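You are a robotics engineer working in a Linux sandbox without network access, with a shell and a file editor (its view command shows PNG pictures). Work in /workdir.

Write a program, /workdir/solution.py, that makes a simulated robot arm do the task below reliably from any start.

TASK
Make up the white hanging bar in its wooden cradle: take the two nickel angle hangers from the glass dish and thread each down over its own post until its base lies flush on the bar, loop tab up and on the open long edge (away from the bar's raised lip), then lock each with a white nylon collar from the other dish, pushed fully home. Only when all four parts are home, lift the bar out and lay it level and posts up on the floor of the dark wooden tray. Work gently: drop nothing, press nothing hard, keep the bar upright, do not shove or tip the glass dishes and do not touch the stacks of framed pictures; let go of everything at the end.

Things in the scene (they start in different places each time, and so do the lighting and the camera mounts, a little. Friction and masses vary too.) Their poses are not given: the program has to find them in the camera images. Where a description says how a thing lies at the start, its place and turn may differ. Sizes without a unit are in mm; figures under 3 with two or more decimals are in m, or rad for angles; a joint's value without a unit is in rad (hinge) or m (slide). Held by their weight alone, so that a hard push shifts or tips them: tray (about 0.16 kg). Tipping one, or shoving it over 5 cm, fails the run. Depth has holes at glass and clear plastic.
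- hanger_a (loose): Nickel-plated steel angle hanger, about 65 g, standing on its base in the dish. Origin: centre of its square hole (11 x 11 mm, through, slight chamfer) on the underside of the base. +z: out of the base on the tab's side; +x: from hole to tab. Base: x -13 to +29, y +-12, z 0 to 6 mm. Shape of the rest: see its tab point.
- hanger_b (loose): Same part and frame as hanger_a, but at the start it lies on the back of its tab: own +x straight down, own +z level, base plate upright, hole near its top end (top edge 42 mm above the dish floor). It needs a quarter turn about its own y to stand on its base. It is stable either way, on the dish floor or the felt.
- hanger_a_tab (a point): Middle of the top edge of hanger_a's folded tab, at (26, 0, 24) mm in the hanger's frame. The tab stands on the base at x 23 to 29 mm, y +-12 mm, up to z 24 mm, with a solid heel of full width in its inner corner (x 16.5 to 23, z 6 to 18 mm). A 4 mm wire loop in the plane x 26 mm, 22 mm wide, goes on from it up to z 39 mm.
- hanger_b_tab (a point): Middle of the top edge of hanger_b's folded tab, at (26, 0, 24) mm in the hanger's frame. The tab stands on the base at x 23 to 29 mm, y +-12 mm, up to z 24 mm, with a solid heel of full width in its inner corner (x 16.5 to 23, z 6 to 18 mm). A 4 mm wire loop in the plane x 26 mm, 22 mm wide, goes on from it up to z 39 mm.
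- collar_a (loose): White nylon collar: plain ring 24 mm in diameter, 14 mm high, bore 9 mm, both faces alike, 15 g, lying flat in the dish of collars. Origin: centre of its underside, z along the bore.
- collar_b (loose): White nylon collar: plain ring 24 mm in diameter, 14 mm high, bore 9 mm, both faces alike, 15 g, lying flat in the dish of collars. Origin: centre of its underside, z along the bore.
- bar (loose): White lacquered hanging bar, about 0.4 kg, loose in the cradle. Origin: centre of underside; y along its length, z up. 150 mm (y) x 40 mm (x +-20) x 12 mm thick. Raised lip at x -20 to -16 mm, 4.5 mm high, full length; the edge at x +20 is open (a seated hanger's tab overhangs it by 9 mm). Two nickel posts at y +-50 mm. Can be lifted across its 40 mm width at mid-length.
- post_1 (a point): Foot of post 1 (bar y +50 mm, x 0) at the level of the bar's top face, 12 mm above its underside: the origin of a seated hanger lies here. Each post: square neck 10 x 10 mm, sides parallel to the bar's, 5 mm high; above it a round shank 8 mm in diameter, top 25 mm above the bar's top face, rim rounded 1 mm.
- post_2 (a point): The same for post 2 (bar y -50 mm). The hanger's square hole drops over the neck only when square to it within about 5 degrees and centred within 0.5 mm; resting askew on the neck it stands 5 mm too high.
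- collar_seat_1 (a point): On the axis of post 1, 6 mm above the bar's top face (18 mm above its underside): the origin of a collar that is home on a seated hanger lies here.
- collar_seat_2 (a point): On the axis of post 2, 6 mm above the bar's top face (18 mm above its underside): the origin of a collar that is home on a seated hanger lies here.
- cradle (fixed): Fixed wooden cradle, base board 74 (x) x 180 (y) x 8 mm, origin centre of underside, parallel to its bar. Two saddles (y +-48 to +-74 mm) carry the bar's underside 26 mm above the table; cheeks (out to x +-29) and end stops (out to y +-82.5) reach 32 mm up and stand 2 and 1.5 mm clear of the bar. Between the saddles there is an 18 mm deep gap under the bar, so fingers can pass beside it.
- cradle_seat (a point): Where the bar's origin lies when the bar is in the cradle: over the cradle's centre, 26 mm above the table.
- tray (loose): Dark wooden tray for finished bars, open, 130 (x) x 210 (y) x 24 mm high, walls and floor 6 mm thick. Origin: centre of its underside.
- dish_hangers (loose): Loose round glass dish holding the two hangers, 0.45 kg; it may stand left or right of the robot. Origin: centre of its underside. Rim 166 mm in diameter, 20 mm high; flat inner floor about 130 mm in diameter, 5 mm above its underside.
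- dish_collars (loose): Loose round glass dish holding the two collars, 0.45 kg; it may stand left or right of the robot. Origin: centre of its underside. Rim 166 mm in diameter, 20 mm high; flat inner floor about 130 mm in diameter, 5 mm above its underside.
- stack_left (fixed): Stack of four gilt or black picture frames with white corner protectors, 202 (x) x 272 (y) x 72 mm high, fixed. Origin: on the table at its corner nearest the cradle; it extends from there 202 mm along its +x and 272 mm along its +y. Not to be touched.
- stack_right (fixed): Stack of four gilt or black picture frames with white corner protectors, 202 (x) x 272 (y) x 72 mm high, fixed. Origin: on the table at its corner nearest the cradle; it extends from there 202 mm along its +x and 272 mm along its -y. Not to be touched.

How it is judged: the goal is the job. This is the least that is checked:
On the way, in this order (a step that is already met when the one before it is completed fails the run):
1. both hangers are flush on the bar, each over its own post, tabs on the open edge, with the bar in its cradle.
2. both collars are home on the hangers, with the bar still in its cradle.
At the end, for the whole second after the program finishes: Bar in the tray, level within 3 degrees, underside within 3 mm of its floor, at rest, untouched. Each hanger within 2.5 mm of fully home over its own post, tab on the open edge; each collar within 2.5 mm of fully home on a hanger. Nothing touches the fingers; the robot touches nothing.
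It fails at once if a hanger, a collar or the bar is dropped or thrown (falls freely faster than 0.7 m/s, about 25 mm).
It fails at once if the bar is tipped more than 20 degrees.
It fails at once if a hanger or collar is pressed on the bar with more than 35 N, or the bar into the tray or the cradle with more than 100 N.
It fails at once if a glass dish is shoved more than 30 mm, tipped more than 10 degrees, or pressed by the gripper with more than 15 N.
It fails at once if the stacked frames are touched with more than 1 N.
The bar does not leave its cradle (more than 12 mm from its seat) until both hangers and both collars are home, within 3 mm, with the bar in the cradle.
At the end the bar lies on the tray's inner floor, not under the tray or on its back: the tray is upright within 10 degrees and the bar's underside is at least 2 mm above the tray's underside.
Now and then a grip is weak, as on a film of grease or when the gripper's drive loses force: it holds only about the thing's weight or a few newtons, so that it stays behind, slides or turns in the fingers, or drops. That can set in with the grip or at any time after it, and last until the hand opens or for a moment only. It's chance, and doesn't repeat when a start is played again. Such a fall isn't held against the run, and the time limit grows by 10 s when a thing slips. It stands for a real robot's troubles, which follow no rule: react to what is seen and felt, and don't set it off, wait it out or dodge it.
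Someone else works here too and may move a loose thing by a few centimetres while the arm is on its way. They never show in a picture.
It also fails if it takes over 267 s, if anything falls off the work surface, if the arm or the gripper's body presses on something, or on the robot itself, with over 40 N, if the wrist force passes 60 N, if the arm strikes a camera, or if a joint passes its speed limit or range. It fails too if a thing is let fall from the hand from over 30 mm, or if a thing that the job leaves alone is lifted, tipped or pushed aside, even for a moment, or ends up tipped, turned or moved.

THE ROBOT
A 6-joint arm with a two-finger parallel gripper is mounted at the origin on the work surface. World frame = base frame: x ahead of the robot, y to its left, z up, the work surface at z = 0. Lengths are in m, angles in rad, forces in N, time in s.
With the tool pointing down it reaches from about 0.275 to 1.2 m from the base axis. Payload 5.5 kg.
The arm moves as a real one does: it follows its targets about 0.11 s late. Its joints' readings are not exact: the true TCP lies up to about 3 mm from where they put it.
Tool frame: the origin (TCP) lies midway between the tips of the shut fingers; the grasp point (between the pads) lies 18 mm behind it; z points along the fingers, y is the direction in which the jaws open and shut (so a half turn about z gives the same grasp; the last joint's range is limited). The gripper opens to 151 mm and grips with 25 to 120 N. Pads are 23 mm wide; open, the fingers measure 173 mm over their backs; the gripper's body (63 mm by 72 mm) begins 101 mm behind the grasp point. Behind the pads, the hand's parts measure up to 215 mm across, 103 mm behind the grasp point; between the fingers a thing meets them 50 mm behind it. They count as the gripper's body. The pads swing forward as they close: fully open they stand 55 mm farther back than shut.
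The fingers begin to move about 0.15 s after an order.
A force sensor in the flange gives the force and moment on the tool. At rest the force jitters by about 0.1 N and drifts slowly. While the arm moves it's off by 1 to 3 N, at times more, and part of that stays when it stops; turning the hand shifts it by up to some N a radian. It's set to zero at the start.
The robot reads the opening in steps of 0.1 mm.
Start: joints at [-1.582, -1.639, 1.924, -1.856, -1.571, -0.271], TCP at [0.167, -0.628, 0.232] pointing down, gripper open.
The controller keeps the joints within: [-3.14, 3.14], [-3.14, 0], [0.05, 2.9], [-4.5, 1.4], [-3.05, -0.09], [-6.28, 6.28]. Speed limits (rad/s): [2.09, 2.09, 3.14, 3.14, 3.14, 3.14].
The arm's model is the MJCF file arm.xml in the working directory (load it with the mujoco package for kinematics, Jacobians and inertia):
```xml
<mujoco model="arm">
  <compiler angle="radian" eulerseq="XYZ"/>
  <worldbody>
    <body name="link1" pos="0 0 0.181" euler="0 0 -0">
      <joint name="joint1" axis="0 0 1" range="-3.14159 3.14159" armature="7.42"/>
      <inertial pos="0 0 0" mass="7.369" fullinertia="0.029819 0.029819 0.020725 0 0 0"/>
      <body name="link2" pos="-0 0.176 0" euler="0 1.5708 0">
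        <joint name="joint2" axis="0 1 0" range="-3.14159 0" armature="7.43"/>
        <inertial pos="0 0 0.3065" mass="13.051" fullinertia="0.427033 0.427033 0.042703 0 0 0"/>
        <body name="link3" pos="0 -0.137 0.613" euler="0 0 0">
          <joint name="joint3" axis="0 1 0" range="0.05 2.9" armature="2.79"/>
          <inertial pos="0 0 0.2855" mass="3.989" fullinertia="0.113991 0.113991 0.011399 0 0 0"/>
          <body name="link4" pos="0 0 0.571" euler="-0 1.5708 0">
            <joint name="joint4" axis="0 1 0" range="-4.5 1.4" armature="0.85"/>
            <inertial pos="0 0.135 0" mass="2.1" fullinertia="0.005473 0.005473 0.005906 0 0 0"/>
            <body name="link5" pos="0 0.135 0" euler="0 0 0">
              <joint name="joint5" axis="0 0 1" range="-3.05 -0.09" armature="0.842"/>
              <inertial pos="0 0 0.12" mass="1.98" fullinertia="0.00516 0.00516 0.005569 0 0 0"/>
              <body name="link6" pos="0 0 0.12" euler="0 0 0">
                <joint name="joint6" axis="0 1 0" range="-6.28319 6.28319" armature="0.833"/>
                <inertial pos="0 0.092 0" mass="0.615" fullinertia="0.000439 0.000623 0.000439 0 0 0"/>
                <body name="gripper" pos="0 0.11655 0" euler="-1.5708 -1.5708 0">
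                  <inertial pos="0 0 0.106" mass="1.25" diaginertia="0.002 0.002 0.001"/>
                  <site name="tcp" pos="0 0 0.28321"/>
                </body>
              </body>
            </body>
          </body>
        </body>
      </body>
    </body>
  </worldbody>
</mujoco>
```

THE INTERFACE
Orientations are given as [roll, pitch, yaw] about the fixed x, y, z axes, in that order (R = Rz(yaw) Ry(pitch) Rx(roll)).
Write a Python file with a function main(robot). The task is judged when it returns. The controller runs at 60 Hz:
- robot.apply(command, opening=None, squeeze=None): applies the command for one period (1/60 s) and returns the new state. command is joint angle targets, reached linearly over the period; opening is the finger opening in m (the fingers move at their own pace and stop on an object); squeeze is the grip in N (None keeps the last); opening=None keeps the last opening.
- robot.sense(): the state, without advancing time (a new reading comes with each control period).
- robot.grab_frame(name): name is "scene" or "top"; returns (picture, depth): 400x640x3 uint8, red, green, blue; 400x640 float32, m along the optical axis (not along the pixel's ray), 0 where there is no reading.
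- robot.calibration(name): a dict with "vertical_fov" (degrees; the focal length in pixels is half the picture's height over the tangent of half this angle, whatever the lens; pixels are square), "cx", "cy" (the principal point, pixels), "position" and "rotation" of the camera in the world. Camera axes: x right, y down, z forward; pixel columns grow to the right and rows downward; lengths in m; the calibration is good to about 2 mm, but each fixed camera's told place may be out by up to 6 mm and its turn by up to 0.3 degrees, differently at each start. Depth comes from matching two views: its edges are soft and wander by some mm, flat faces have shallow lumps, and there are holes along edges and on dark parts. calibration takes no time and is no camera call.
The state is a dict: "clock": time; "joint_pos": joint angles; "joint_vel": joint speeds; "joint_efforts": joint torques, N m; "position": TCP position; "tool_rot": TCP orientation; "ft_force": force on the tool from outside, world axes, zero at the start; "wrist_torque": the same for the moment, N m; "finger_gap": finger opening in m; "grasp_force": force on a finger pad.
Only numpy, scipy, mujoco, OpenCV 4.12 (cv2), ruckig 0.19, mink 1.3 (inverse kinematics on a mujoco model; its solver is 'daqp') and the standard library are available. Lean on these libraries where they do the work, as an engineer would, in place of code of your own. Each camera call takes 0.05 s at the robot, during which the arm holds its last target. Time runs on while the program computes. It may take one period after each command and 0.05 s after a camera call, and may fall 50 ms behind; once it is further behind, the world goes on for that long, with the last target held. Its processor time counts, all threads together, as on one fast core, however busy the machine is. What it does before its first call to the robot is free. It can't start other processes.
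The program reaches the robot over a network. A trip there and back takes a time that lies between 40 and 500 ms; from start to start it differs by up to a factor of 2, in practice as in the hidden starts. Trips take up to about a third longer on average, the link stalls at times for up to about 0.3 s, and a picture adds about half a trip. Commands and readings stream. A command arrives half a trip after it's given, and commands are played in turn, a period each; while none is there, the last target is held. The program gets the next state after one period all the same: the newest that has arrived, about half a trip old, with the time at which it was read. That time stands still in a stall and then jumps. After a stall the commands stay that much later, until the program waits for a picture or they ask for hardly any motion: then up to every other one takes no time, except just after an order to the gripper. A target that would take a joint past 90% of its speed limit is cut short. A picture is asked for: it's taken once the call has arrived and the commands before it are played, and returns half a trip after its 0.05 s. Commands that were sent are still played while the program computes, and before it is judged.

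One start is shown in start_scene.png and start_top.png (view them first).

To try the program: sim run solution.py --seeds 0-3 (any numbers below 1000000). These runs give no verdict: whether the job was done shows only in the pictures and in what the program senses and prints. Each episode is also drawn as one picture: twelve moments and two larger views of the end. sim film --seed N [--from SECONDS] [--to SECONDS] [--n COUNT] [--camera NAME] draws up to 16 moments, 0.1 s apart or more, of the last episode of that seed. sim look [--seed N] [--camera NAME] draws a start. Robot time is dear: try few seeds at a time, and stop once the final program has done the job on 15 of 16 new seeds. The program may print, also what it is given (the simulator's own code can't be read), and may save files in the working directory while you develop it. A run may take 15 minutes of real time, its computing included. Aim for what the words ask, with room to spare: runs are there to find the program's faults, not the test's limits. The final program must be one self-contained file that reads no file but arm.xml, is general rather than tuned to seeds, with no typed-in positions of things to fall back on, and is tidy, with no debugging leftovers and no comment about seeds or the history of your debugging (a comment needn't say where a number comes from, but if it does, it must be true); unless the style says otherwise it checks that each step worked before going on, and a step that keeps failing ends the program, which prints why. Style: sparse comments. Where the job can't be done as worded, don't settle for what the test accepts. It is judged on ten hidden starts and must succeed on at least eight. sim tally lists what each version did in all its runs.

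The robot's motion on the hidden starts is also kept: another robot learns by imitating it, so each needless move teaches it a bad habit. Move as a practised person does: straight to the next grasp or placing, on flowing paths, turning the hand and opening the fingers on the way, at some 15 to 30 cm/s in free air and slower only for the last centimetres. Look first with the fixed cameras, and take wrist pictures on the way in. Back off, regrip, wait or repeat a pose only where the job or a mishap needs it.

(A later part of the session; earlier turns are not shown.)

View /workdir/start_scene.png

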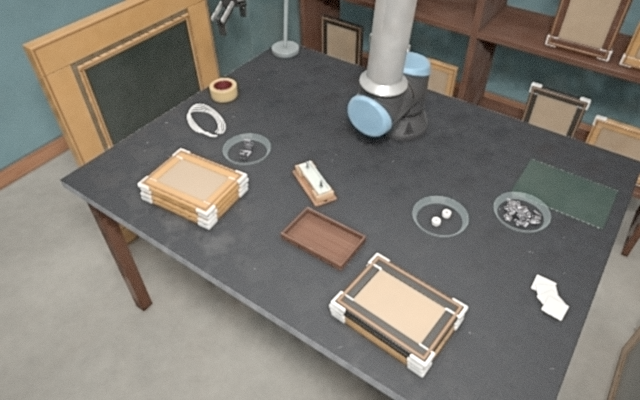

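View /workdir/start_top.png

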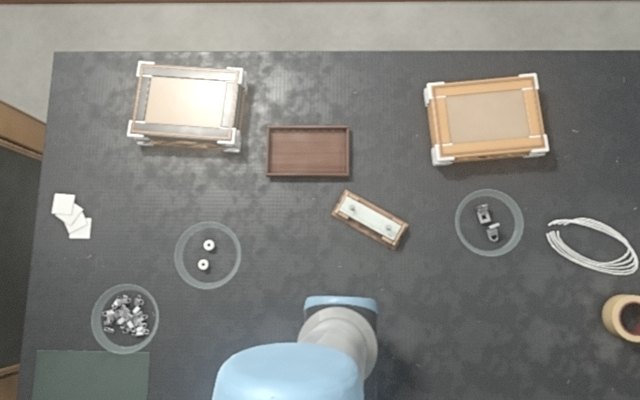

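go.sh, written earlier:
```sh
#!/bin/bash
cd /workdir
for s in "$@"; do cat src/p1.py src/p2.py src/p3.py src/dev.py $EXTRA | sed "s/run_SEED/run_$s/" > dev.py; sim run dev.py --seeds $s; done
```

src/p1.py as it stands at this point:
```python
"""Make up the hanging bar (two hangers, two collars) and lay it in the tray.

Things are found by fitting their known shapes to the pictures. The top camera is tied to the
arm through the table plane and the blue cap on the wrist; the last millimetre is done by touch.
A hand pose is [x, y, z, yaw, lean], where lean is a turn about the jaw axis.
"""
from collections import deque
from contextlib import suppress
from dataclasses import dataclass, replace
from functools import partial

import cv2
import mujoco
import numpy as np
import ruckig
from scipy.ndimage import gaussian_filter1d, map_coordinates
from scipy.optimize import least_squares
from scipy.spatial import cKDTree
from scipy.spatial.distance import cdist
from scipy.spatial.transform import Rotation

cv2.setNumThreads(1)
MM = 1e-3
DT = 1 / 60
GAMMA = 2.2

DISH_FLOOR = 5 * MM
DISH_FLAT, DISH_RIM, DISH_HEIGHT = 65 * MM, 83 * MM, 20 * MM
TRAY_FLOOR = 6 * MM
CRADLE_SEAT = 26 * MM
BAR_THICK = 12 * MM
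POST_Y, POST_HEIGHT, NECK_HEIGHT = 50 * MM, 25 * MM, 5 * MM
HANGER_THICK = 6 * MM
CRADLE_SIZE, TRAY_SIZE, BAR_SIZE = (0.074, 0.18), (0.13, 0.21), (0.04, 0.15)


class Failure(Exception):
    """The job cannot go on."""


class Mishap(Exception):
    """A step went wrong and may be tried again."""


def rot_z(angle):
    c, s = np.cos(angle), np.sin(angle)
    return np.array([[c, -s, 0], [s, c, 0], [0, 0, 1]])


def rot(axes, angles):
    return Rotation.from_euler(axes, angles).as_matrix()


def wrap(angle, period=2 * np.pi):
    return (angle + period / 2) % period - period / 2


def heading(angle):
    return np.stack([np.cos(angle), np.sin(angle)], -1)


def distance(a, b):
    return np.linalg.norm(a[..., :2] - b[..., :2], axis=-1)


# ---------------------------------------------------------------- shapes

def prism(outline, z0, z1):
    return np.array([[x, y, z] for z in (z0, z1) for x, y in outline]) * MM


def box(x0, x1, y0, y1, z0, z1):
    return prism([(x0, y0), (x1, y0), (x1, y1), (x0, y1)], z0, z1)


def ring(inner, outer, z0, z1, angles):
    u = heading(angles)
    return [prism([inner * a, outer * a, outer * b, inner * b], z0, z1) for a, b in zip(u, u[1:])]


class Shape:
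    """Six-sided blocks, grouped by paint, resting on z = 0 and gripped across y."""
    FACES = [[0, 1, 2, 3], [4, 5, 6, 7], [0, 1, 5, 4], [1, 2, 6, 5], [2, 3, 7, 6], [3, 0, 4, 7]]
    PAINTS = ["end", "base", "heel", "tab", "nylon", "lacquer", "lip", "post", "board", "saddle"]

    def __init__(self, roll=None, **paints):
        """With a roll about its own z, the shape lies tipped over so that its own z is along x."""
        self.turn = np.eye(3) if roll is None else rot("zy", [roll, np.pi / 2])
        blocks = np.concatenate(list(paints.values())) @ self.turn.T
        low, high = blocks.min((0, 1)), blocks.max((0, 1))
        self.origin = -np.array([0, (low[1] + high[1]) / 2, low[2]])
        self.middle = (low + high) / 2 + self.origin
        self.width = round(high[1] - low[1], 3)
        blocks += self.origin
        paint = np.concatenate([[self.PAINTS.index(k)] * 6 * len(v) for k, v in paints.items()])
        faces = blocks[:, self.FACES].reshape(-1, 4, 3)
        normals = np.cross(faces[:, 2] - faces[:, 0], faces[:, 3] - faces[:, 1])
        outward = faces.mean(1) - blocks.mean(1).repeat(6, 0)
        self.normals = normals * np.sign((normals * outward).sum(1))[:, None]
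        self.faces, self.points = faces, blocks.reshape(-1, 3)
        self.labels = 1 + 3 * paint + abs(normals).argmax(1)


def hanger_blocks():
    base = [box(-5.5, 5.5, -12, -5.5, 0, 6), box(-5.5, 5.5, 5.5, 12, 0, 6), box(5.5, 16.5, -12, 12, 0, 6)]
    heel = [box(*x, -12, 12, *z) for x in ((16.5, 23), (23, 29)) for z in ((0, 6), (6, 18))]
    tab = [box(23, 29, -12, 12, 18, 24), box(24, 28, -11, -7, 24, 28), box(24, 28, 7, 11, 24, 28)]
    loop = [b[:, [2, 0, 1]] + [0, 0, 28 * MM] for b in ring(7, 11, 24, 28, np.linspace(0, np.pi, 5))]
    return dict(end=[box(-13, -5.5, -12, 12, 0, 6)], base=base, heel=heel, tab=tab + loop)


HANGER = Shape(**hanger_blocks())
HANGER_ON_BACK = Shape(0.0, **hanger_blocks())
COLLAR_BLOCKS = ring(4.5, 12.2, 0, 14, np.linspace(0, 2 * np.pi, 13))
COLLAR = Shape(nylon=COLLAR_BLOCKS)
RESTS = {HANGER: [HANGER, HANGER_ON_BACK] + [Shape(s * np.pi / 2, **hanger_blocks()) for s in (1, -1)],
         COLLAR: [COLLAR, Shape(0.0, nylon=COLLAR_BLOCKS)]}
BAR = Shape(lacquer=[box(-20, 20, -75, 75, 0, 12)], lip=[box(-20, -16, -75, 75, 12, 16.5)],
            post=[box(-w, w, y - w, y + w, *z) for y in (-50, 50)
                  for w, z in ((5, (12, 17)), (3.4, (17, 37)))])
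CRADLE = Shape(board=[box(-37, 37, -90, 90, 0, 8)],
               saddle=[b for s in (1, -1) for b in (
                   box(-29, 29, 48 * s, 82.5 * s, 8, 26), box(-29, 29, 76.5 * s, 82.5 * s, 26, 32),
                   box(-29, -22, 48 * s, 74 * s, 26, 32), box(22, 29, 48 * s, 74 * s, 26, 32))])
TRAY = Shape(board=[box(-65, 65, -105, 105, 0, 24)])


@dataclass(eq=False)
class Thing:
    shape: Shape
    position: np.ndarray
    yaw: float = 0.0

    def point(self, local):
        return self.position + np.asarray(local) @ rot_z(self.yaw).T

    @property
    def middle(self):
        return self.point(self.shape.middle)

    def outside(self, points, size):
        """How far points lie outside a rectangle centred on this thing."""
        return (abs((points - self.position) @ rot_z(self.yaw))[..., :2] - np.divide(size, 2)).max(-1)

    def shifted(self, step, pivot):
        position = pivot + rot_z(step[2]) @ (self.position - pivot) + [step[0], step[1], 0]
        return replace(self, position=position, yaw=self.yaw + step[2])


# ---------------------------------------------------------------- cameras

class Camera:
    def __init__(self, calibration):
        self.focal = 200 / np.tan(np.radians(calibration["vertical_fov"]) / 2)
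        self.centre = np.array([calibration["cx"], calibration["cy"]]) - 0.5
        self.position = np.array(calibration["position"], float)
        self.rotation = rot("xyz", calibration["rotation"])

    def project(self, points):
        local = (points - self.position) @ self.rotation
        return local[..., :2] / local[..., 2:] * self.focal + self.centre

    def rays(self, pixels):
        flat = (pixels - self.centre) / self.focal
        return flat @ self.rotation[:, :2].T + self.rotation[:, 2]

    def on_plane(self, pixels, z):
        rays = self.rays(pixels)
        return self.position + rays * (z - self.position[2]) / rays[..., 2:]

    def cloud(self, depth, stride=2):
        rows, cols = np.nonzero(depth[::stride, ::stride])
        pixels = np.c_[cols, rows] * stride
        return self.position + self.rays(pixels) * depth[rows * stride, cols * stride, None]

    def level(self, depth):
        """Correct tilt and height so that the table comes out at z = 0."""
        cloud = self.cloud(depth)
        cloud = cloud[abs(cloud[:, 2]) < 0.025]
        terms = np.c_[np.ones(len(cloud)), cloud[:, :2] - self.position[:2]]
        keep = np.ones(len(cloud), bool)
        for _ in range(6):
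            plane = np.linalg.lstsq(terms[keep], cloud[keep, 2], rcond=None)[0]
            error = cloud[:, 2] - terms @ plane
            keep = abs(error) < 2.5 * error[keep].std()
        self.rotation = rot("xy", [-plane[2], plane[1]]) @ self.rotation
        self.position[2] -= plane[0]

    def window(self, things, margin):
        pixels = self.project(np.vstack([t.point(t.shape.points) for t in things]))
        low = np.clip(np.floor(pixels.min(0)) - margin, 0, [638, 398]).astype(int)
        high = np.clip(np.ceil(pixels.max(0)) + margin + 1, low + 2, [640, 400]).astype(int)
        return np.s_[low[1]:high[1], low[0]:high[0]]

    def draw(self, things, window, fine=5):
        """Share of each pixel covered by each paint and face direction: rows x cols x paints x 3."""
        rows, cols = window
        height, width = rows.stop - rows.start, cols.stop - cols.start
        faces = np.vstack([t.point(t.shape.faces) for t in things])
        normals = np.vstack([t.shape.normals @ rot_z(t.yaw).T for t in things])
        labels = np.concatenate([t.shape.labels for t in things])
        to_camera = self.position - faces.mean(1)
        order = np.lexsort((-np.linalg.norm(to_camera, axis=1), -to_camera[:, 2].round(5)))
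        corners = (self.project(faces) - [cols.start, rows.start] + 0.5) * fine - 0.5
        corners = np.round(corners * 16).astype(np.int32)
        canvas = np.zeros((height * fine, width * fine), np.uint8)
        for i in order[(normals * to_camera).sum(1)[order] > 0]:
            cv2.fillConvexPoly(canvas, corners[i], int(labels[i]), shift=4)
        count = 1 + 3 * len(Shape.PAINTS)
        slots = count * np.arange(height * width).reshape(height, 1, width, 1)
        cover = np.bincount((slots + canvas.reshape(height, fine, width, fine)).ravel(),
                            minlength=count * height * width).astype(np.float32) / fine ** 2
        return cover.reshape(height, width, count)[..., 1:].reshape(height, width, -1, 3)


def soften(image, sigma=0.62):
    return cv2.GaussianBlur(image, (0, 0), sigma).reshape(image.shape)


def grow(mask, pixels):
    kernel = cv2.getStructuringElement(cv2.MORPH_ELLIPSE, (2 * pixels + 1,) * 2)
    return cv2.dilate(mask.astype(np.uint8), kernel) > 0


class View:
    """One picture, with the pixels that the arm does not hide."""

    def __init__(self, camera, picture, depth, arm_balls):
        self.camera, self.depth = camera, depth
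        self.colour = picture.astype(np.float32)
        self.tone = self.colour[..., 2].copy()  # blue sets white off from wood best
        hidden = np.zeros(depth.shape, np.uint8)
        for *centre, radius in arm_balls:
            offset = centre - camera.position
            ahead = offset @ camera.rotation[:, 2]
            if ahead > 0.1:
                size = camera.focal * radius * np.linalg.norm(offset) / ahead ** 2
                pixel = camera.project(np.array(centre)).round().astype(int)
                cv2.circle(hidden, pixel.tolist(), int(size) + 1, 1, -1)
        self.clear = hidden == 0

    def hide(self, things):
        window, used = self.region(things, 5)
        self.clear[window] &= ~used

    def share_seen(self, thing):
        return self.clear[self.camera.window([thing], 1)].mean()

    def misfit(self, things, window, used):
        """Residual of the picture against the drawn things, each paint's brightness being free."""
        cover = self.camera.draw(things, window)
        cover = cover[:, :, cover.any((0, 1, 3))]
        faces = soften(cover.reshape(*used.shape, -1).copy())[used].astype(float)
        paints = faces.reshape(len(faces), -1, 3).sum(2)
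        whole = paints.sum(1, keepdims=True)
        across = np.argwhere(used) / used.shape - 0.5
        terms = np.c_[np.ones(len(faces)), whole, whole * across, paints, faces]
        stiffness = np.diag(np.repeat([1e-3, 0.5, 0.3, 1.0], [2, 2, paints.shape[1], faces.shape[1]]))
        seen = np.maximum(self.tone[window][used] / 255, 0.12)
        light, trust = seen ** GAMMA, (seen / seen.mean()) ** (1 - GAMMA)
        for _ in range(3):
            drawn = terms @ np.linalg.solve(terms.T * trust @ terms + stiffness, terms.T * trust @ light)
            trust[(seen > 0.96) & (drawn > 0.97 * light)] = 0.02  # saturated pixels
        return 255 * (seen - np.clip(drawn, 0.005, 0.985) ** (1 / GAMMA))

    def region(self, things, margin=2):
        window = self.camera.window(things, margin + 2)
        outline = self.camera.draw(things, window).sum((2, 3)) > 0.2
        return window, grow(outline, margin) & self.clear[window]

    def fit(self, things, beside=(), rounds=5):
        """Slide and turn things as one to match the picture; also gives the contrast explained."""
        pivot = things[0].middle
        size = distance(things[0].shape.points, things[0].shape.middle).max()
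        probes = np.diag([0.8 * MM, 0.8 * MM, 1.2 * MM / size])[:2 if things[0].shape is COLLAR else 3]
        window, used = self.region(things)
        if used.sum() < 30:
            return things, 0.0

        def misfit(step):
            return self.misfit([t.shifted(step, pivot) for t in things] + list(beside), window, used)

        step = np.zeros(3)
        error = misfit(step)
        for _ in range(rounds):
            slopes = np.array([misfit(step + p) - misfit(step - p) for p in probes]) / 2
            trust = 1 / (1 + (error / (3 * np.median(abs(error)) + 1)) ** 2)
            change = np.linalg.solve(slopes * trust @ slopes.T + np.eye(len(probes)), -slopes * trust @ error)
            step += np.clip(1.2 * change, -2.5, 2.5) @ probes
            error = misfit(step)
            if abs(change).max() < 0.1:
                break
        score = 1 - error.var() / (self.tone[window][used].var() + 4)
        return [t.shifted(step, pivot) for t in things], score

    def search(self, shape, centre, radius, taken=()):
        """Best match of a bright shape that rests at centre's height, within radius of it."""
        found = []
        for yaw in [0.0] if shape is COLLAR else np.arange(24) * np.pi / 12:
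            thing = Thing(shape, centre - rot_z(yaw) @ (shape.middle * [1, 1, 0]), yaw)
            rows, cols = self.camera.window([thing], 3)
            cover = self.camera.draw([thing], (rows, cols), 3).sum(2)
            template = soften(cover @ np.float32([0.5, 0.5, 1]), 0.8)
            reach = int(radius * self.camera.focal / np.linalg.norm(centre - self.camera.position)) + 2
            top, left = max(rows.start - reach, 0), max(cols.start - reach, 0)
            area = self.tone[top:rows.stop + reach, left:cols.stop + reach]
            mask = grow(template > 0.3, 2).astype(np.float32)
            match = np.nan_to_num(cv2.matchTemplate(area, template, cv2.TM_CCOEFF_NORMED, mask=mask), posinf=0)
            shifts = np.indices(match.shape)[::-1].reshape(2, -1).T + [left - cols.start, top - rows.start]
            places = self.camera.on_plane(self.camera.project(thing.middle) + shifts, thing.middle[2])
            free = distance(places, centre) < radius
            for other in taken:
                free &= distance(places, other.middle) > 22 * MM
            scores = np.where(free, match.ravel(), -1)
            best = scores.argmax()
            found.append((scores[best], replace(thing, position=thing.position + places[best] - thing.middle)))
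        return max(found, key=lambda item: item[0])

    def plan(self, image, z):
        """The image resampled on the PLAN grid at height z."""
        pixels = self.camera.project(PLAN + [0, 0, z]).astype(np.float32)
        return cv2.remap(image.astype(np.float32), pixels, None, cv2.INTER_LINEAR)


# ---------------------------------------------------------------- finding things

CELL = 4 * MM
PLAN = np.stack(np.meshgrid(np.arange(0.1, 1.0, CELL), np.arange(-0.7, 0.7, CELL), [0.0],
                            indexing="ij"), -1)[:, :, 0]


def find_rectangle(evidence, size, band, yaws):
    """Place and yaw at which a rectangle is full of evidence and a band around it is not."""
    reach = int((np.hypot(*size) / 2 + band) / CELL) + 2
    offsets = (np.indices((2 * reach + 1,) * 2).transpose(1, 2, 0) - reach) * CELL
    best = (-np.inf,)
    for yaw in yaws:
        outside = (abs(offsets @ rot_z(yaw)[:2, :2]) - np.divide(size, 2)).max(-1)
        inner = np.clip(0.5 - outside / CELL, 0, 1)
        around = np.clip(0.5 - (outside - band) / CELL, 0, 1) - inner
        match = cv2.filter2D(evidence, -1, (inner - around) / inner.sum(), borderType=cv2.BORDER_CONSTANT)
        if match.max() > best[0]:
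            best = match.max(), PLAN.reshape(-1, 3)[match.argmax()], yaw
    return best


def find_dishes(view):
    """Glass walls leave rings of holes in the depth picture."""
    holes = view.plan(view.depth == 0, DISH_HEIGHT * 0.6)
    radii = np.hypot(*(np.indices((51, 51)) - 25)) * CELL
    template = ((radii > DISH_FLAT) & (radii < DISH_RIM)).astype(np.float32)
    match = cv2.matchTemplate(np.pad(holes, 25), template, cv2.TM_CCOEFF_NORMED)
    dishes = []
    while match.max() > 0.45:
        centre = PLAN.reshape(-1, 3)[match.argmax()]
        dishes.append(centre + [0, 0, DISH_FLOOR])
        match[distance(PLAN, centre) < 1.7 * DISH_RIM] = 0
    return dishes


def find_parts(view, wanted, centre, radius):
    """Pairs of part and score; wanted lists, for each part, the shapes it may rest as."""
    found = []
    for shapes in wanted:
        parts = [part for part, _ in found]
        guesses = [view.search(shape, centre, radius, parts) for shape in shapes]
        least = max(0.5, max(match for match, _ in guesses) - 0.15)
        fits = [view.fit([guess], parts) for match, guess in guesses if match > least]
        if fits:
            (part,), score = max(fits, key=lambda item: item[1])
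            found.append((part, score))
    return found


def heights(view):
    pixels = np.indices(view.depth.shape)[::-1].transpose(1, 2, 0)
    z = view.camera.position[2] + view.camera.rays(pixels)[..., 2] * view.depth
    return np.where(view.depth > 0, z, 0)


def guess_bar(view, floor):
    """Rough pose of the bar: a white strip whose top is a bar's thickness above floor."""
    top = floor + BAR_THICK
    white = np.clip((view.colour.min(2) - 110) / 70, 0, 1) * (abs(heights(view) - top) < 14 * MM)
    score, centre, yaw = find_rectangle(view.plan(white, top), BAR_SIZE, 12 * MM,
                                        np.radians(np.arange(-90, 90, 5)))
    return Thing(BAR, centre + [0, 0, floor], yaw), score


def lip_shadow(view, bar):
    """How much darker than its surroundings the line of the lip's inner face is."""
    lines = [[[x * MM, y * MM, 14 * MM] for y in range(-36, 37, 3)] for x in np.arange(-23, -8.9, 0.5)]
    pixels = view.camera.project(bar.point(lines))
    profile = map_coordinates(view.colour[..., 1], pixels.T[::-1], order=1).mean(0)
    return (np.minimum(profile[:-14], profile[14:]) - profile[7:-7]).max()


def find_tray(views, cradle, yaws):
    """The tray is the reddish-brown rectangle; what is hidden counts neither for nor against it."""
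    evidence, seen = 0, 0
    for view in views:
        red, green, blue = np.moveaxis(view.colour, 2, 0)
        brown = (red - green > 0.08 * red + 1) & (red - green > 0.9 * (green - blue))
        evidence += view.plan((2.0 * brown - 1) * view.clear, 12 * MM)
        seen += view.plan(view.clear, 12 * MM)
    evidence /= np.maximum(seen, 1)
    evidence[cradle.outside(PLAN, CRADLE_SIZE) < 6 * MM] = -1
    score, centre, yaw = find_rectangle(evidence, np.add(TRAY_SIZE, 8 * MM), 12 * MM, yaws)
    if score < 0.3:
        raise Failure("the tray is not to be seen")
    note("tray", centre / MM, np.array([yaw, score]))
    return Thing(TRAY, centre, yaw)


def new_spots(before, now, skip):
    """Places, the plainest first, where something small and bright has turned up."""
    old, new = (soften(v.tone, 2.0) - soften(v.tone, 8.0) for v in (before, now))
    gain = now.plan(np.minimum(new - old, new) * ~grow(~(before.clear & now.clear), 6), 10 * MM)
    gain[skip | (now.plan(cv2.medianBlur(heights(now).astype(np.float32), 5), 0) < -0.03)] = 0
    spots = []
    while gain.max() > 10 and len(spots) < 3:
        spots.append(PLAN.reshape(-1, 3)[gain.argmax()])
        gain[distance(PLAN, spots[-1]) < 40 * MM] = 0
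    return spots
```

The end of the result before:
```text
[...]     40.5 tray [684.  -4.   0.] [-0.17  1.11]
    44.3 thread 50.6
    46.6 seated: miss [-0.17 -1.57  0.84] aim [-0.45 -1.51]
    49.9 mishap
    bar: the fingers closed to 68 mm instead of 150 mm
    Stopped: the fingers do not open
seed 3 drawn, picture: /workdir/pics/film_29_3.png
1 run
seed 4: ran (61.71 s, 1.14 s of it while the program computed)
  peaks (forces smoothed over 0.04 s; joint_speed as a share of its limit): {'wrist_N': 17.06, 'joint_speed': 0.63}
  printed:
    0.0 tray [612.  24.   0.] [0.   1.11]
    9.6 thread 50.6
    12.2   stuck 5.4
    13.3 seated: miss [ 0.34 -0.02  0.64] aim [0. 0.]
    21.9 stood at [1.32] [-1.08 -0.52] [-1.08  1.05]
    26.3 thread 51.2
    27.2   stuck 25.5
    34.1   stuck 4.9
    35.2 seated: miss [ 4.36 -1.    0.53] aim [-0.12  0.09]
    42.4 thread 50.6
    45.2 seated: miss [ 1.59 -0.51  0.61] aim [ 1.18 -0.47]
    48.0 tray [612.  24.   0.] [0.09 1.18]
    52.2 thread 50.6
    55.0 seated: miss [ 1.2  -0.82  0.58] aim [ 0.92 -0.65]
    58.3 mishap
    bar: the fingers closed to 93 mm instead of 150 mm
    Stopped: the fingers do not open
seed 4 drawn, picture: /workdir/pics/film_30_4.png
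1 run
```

```bash
cd /workdir; sed -i 's/BAR\.width/BAR_WIDTH/g' src/p3.py; sed -i 's/^BAR_THICK = 12 \* MM/BAR_THICK, BAR_WIDTH = 12 * MM, 40 * MM/' src/p1.py; ./go.sh 5 6 7 8 9 | grep -v -e "^1 run" -e printed: -e drawn
```

```text
seed 5: ran (94.06 s, 2.32 s of it while the program computed)
  peaks (forces smoothed over 0.04 s; joint_speed as a share of its limit): {'wrist_N': 36.11, 'joint_speed': 0.63}
    0.0 tray [660.  48.   0.] [0.   1.21]
    3.2 likeness 0.9780925772752633 [np.float64(0.9780925772752633), np.float64(0.650962208223622)]
    7.3 thread 51.1
    8.1   stuck 25.5
    12.0 seated: miss [ 2.38 -0.53  0.62] aim [0. 0.]
    20.9 stood at [0.65] [-2.57  0.52] [-2.57 -1.05]
    24.3 WEAK 16.210343297570944
    24.5 mishap
    second hanger: it slipped in the fingers
    32.3 tray [660.  48.   0.] [0.   1.15]
    32.3 loose (2, [387.0, -300.0, 5.0], 3.75, 0.44) (0, [399.0, -164.0, 0.0], 4.92, 0.85) (1, [397.0, -163.0, -0.0], 5.02, 0.65) (2, [223.0, -657.0, 0.0], 1.44, 0.55)
    38.6 thread 51.5
    39.6   stuck 25.5
    41.8   stuck 5.7
    44.2 seated: miss [-1.68 -0.99  0.73] aim [-0.14 -0.75]
    49.9 WEAK 14.015480076195672
    50.1 mishap
    first collar: it slipped in the fingers
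    58.6 tray [660.  48.   0.] [0.   1.15]
    58.6 loose (0, [478.0, 254.0, 5.0], 0.0, 0.94) (1, [535.0, 230.0, 5.0], 3.02, 0.53) (0, [500.0, -84.0, -0.0], 0.0, 0.97) (1, [216.0, -642.0, -0.0], 4.66, 0.39) (1, [428.0, -34.0, 38.0], 1.55, 0.42)
    64.5 thread 51.1
    66.8 seated: miss [-0.07 -1.14  0.85] aim [-0.13 -0.88]
    69.1 tray [660.  48.   0.] [0.   1.15]
    73.0 thread 54.3
    73.5   stuck 21.9
    75.7   stuck 3.1
    81.9 reseat
    88.8 tray [668.  52.   0.] [0.   0.65]
    91.4 bar down 1.4752784608647214
    The bar is made up and lies in the tray.
seed 6: ran (102.36 s, 3.66 s of it while the program computed)
  peaks (forces smoothed over 0.04 s; joint_speed as a share of its limit): {'wrist_N': 15.81, 'joint_speed': 0.63}
    0.0 tray [640. -32.   0.] [0.   1.15]
    7.8 WEAK 30.352898687124252
    8.0 mishap
    first hanger: it slipped in the fingers
    16.0 tray [644. -32.   0.] [0.09 1.12]
    16.0 loose (1, [524.0, 172.0, 5.0], 3.34, 0.91) (1, [505.0, 165.0, 5.0], 0.43, 0.89) (0, [479.0, 49.0, 0.0], 0.39, 0.94) (1, [603.0, 213.0, 5.0], 5.02, 0.48) (2, [577.0, 244.0, 5.0], 4.17, 0.62)
    23.1 thread 52.4
    25.4   stuck 5.5
    26.8 seated: miss [ 0.21 -0.55  0.67] aim [0. 0.]
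    34.8 stood at [3.15] [-2.94  0.35] [-2.94 -1.22]
    37.6 WEAK 12.866868954151869
    37.8 mishap
    second hanger: it slipped in the fingers
    44.4 tray [644. -32.   0.] [0.09 1.14]
    44.4 loose (0, [557.0, 186.0, 5.0], 3.38, 0.92) (1, [510.0, -58.0, 8.0], 2.65, 0.59) (3, [606.0, 212.0, 5.0], 3.05, 0.48)
    51.4 thread 50.3
    54.2   stuck 5.5
    57.4 seated: miss [ 0.21 -1.75  0.56] aim [-0.12 -0.37]
    63.3 thread 50.7
    64.2   stuck 19.6
    67.9 seated: miss [-0.66 -2.43  0.64] aim [ 0.24 -1.03]
    70.2 tray [644. -32.   0.] [0.09 1.15]
    74.0 thread 50.8
    74.3 WEAK 16.004893735516816
    74.3 mishap
    second collar: it slipped in the fingers
    82.2 tray [644. -32.   0.] [0.09 1.15]
    82.2 loose (1, [530.0, -348.0, 5.0], 3.39, 0.51) (0, [433.0, -241.0, -0.0], 0.0, 0.98) (1, [588.0, 220.0, 5.0], 0.64, 0.4)
    83.8 tray [644. -32.   0.] [0.09 1.15]
    87.7 thread 51.1
    88.5   stuck 19.8
    92.2 seated: miss [-1.02 -3.06  0.92] aim [-0.27 -1.38]
    97.0 tray [648. -32.   0.] [0.09 0.62]
    99.6 bar down 1.2793523349562166
    The bar is made up and lies in the tray.
seed 7: stopped at 78.91 s: the force at the wrist passed 60 N (78.91 s, 1.71 s of it while the program computed)
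  peaks (forces smoothed over 0.04 s; joint_speed as a share of its limit): {'wrist_N': 63.07, 'joint_speed': 0.63}
    0.0 tray [672. -92.   0.] [0.  1.1]
    7.6 thread 51.5
    10.8 seated: miss [ 0.41 -0.09  0.57] aim [0. 0.]
    19.2 stood at [0.8] [ 0.15 -0.35] [0.15 1.22]
    24.0 thread 51.5
    26.5   stuck 5.5
    28.4 seated: miss [ 0.99 -0.22  0.61] aim [0. 0.]
    32.9 WEAK 7.5657666072947904
    33.1 mishap
    first collar: it slipped in the fingers
    41.5 tray [672. -92.   0.] [-0.09  1.07]
    41.5 loose (0, [325.0, 377.0, 5.0], 0.0, 0.96) (0, [372.0, 399.0, 5.0], 0.0, 0.96) (1, [501.0, 100.0, -0.0], 2.84, 0.5) (1, [470.0, 48.0, 38.0], 3.24, 0.82)
    47.7 thread 50.8
    48.5   stuck 19.7
    50.7 seated: miss [ 0.71 -0.96  0.88] aim [ 0.09 -0.06]
    53.4 tray [672. -88.   0.] [-0.09  1.07]
    56.0 WEAK 26.017962376156255
    56.2 mishap
    second collar: it slipped in the fingers
    64.0 tray [672. -88.   0.] [-0.09  1.07]
    64.0 loose (1, [286.0, 383.0, 5.0], 5.24, 0.0) (0, [438.0, 314.0, -0.0], 0.0, 0.97) (1, [501.0, 100.0, -0.0], 2.84, 0.45) (1, [461.0, 128.0, 8.0], 4.67, 0.45)
    66.0 tray [672. -88.   0.] [-0.09  1.07]
    69.9 thread 51.1
    70.7   stuck 19.6
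    72.7 seated: miss [ 0.12 -0.73  0.85] aim [ 0.17 -0.22]
    77.6 tray [ 708. -392.    0.] [0.09 0.69]
seed 8: ran (64.49 s, 1.13 s of it while the program computed)
  peaks (forces smoothed over 0.04 s; joint_speed as a share of its limit): {'wrist_N': 17.99, 'joint_speed': 0.63}; upsets: ['tray was moved 16 mm at 17.5 s']
    0.0 tray [684.  16.   0.] [0.26 1.08]
    5.5 likeness 0.7314477512401518 [np.float64(0.7314477512401518), np.float64(0.8800514784666281)]
    10.6 thread 51.8
    11.8   stuck 25.4
    14.9   stuck 5.2
    16.0 seated: miss [ 1.83 -1.18  0.67] aim [0. 0.]
    26.1 stood at [0.61] [ 3.4  -0.52] [2.01 1.05]
    31.0 thread 50.5
    34.8 seated: miss [ 0.11 -0.95  0.71] aim [-0.21 -0.94]
    41.2 thread 50.8
    44.4 seated: miss [ 0.83 -0.84  0.9 ] aim [ 0.57 -0.94]
    46.9 tray [696.  28.   0.] [0.17 1.17]
    51.1 thread 50.8
    54.1 seated: miss [ 0.72 -0.97  0.93] aim [ 0.5  -1.02]
    59.2 tray [696.  32.   0.] [0.17 0.65]
    61.9 bar down 1.8007117642557073
    The bar is made up and lies in the tray.
seed 9: ran (62.14 s, 1.18 s of it while the program computed)
  peaks (forces smoothed over 0.04 s; joint_speed as a share of its limit): {'wrist_N': 16.96, 'joint_speed': 0.63}; upsets: ['tray was moved 22 mm at 6.5 s']
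    0.0 tray [648.  48.   0.] [0.   1.11]
    7.6 thread 50.8
    10.0   stuck 5.5
    11.1 seated: miss [0.35 0.09 0.6 ] aim [0. 0.]
    19.5 stood at [1.63] [0.7  0.52] [ 0.7  -1.05]
    23.9 thread 50.5
    24.8   stuck 25.4
    28.0   stuck 5.4
    31.3 seated: miss [ 2.49 -1.15  0.49] aim [-0.17  0.18]
    37.2 thread 50.6
    38.1   stuck 19.7
    42.0 seated: miss [-0.94 -2.06  0.68] aim [ 0.02 -0.64]
    44.3 tray [628.  40.   0.] [-0.09  1.11]
    48.0 thread 50.6
    48.8   stuck 19.5
    52.6 seated: miss [-1.71 -1.78  0.65] aim [-0.51 -0.75]
    57.0 tray [632.  44.   0.] [-0.09  0.64]
    59.5 bar down 1.4506383634482478
    The bar is made up and lies in the tray.
```

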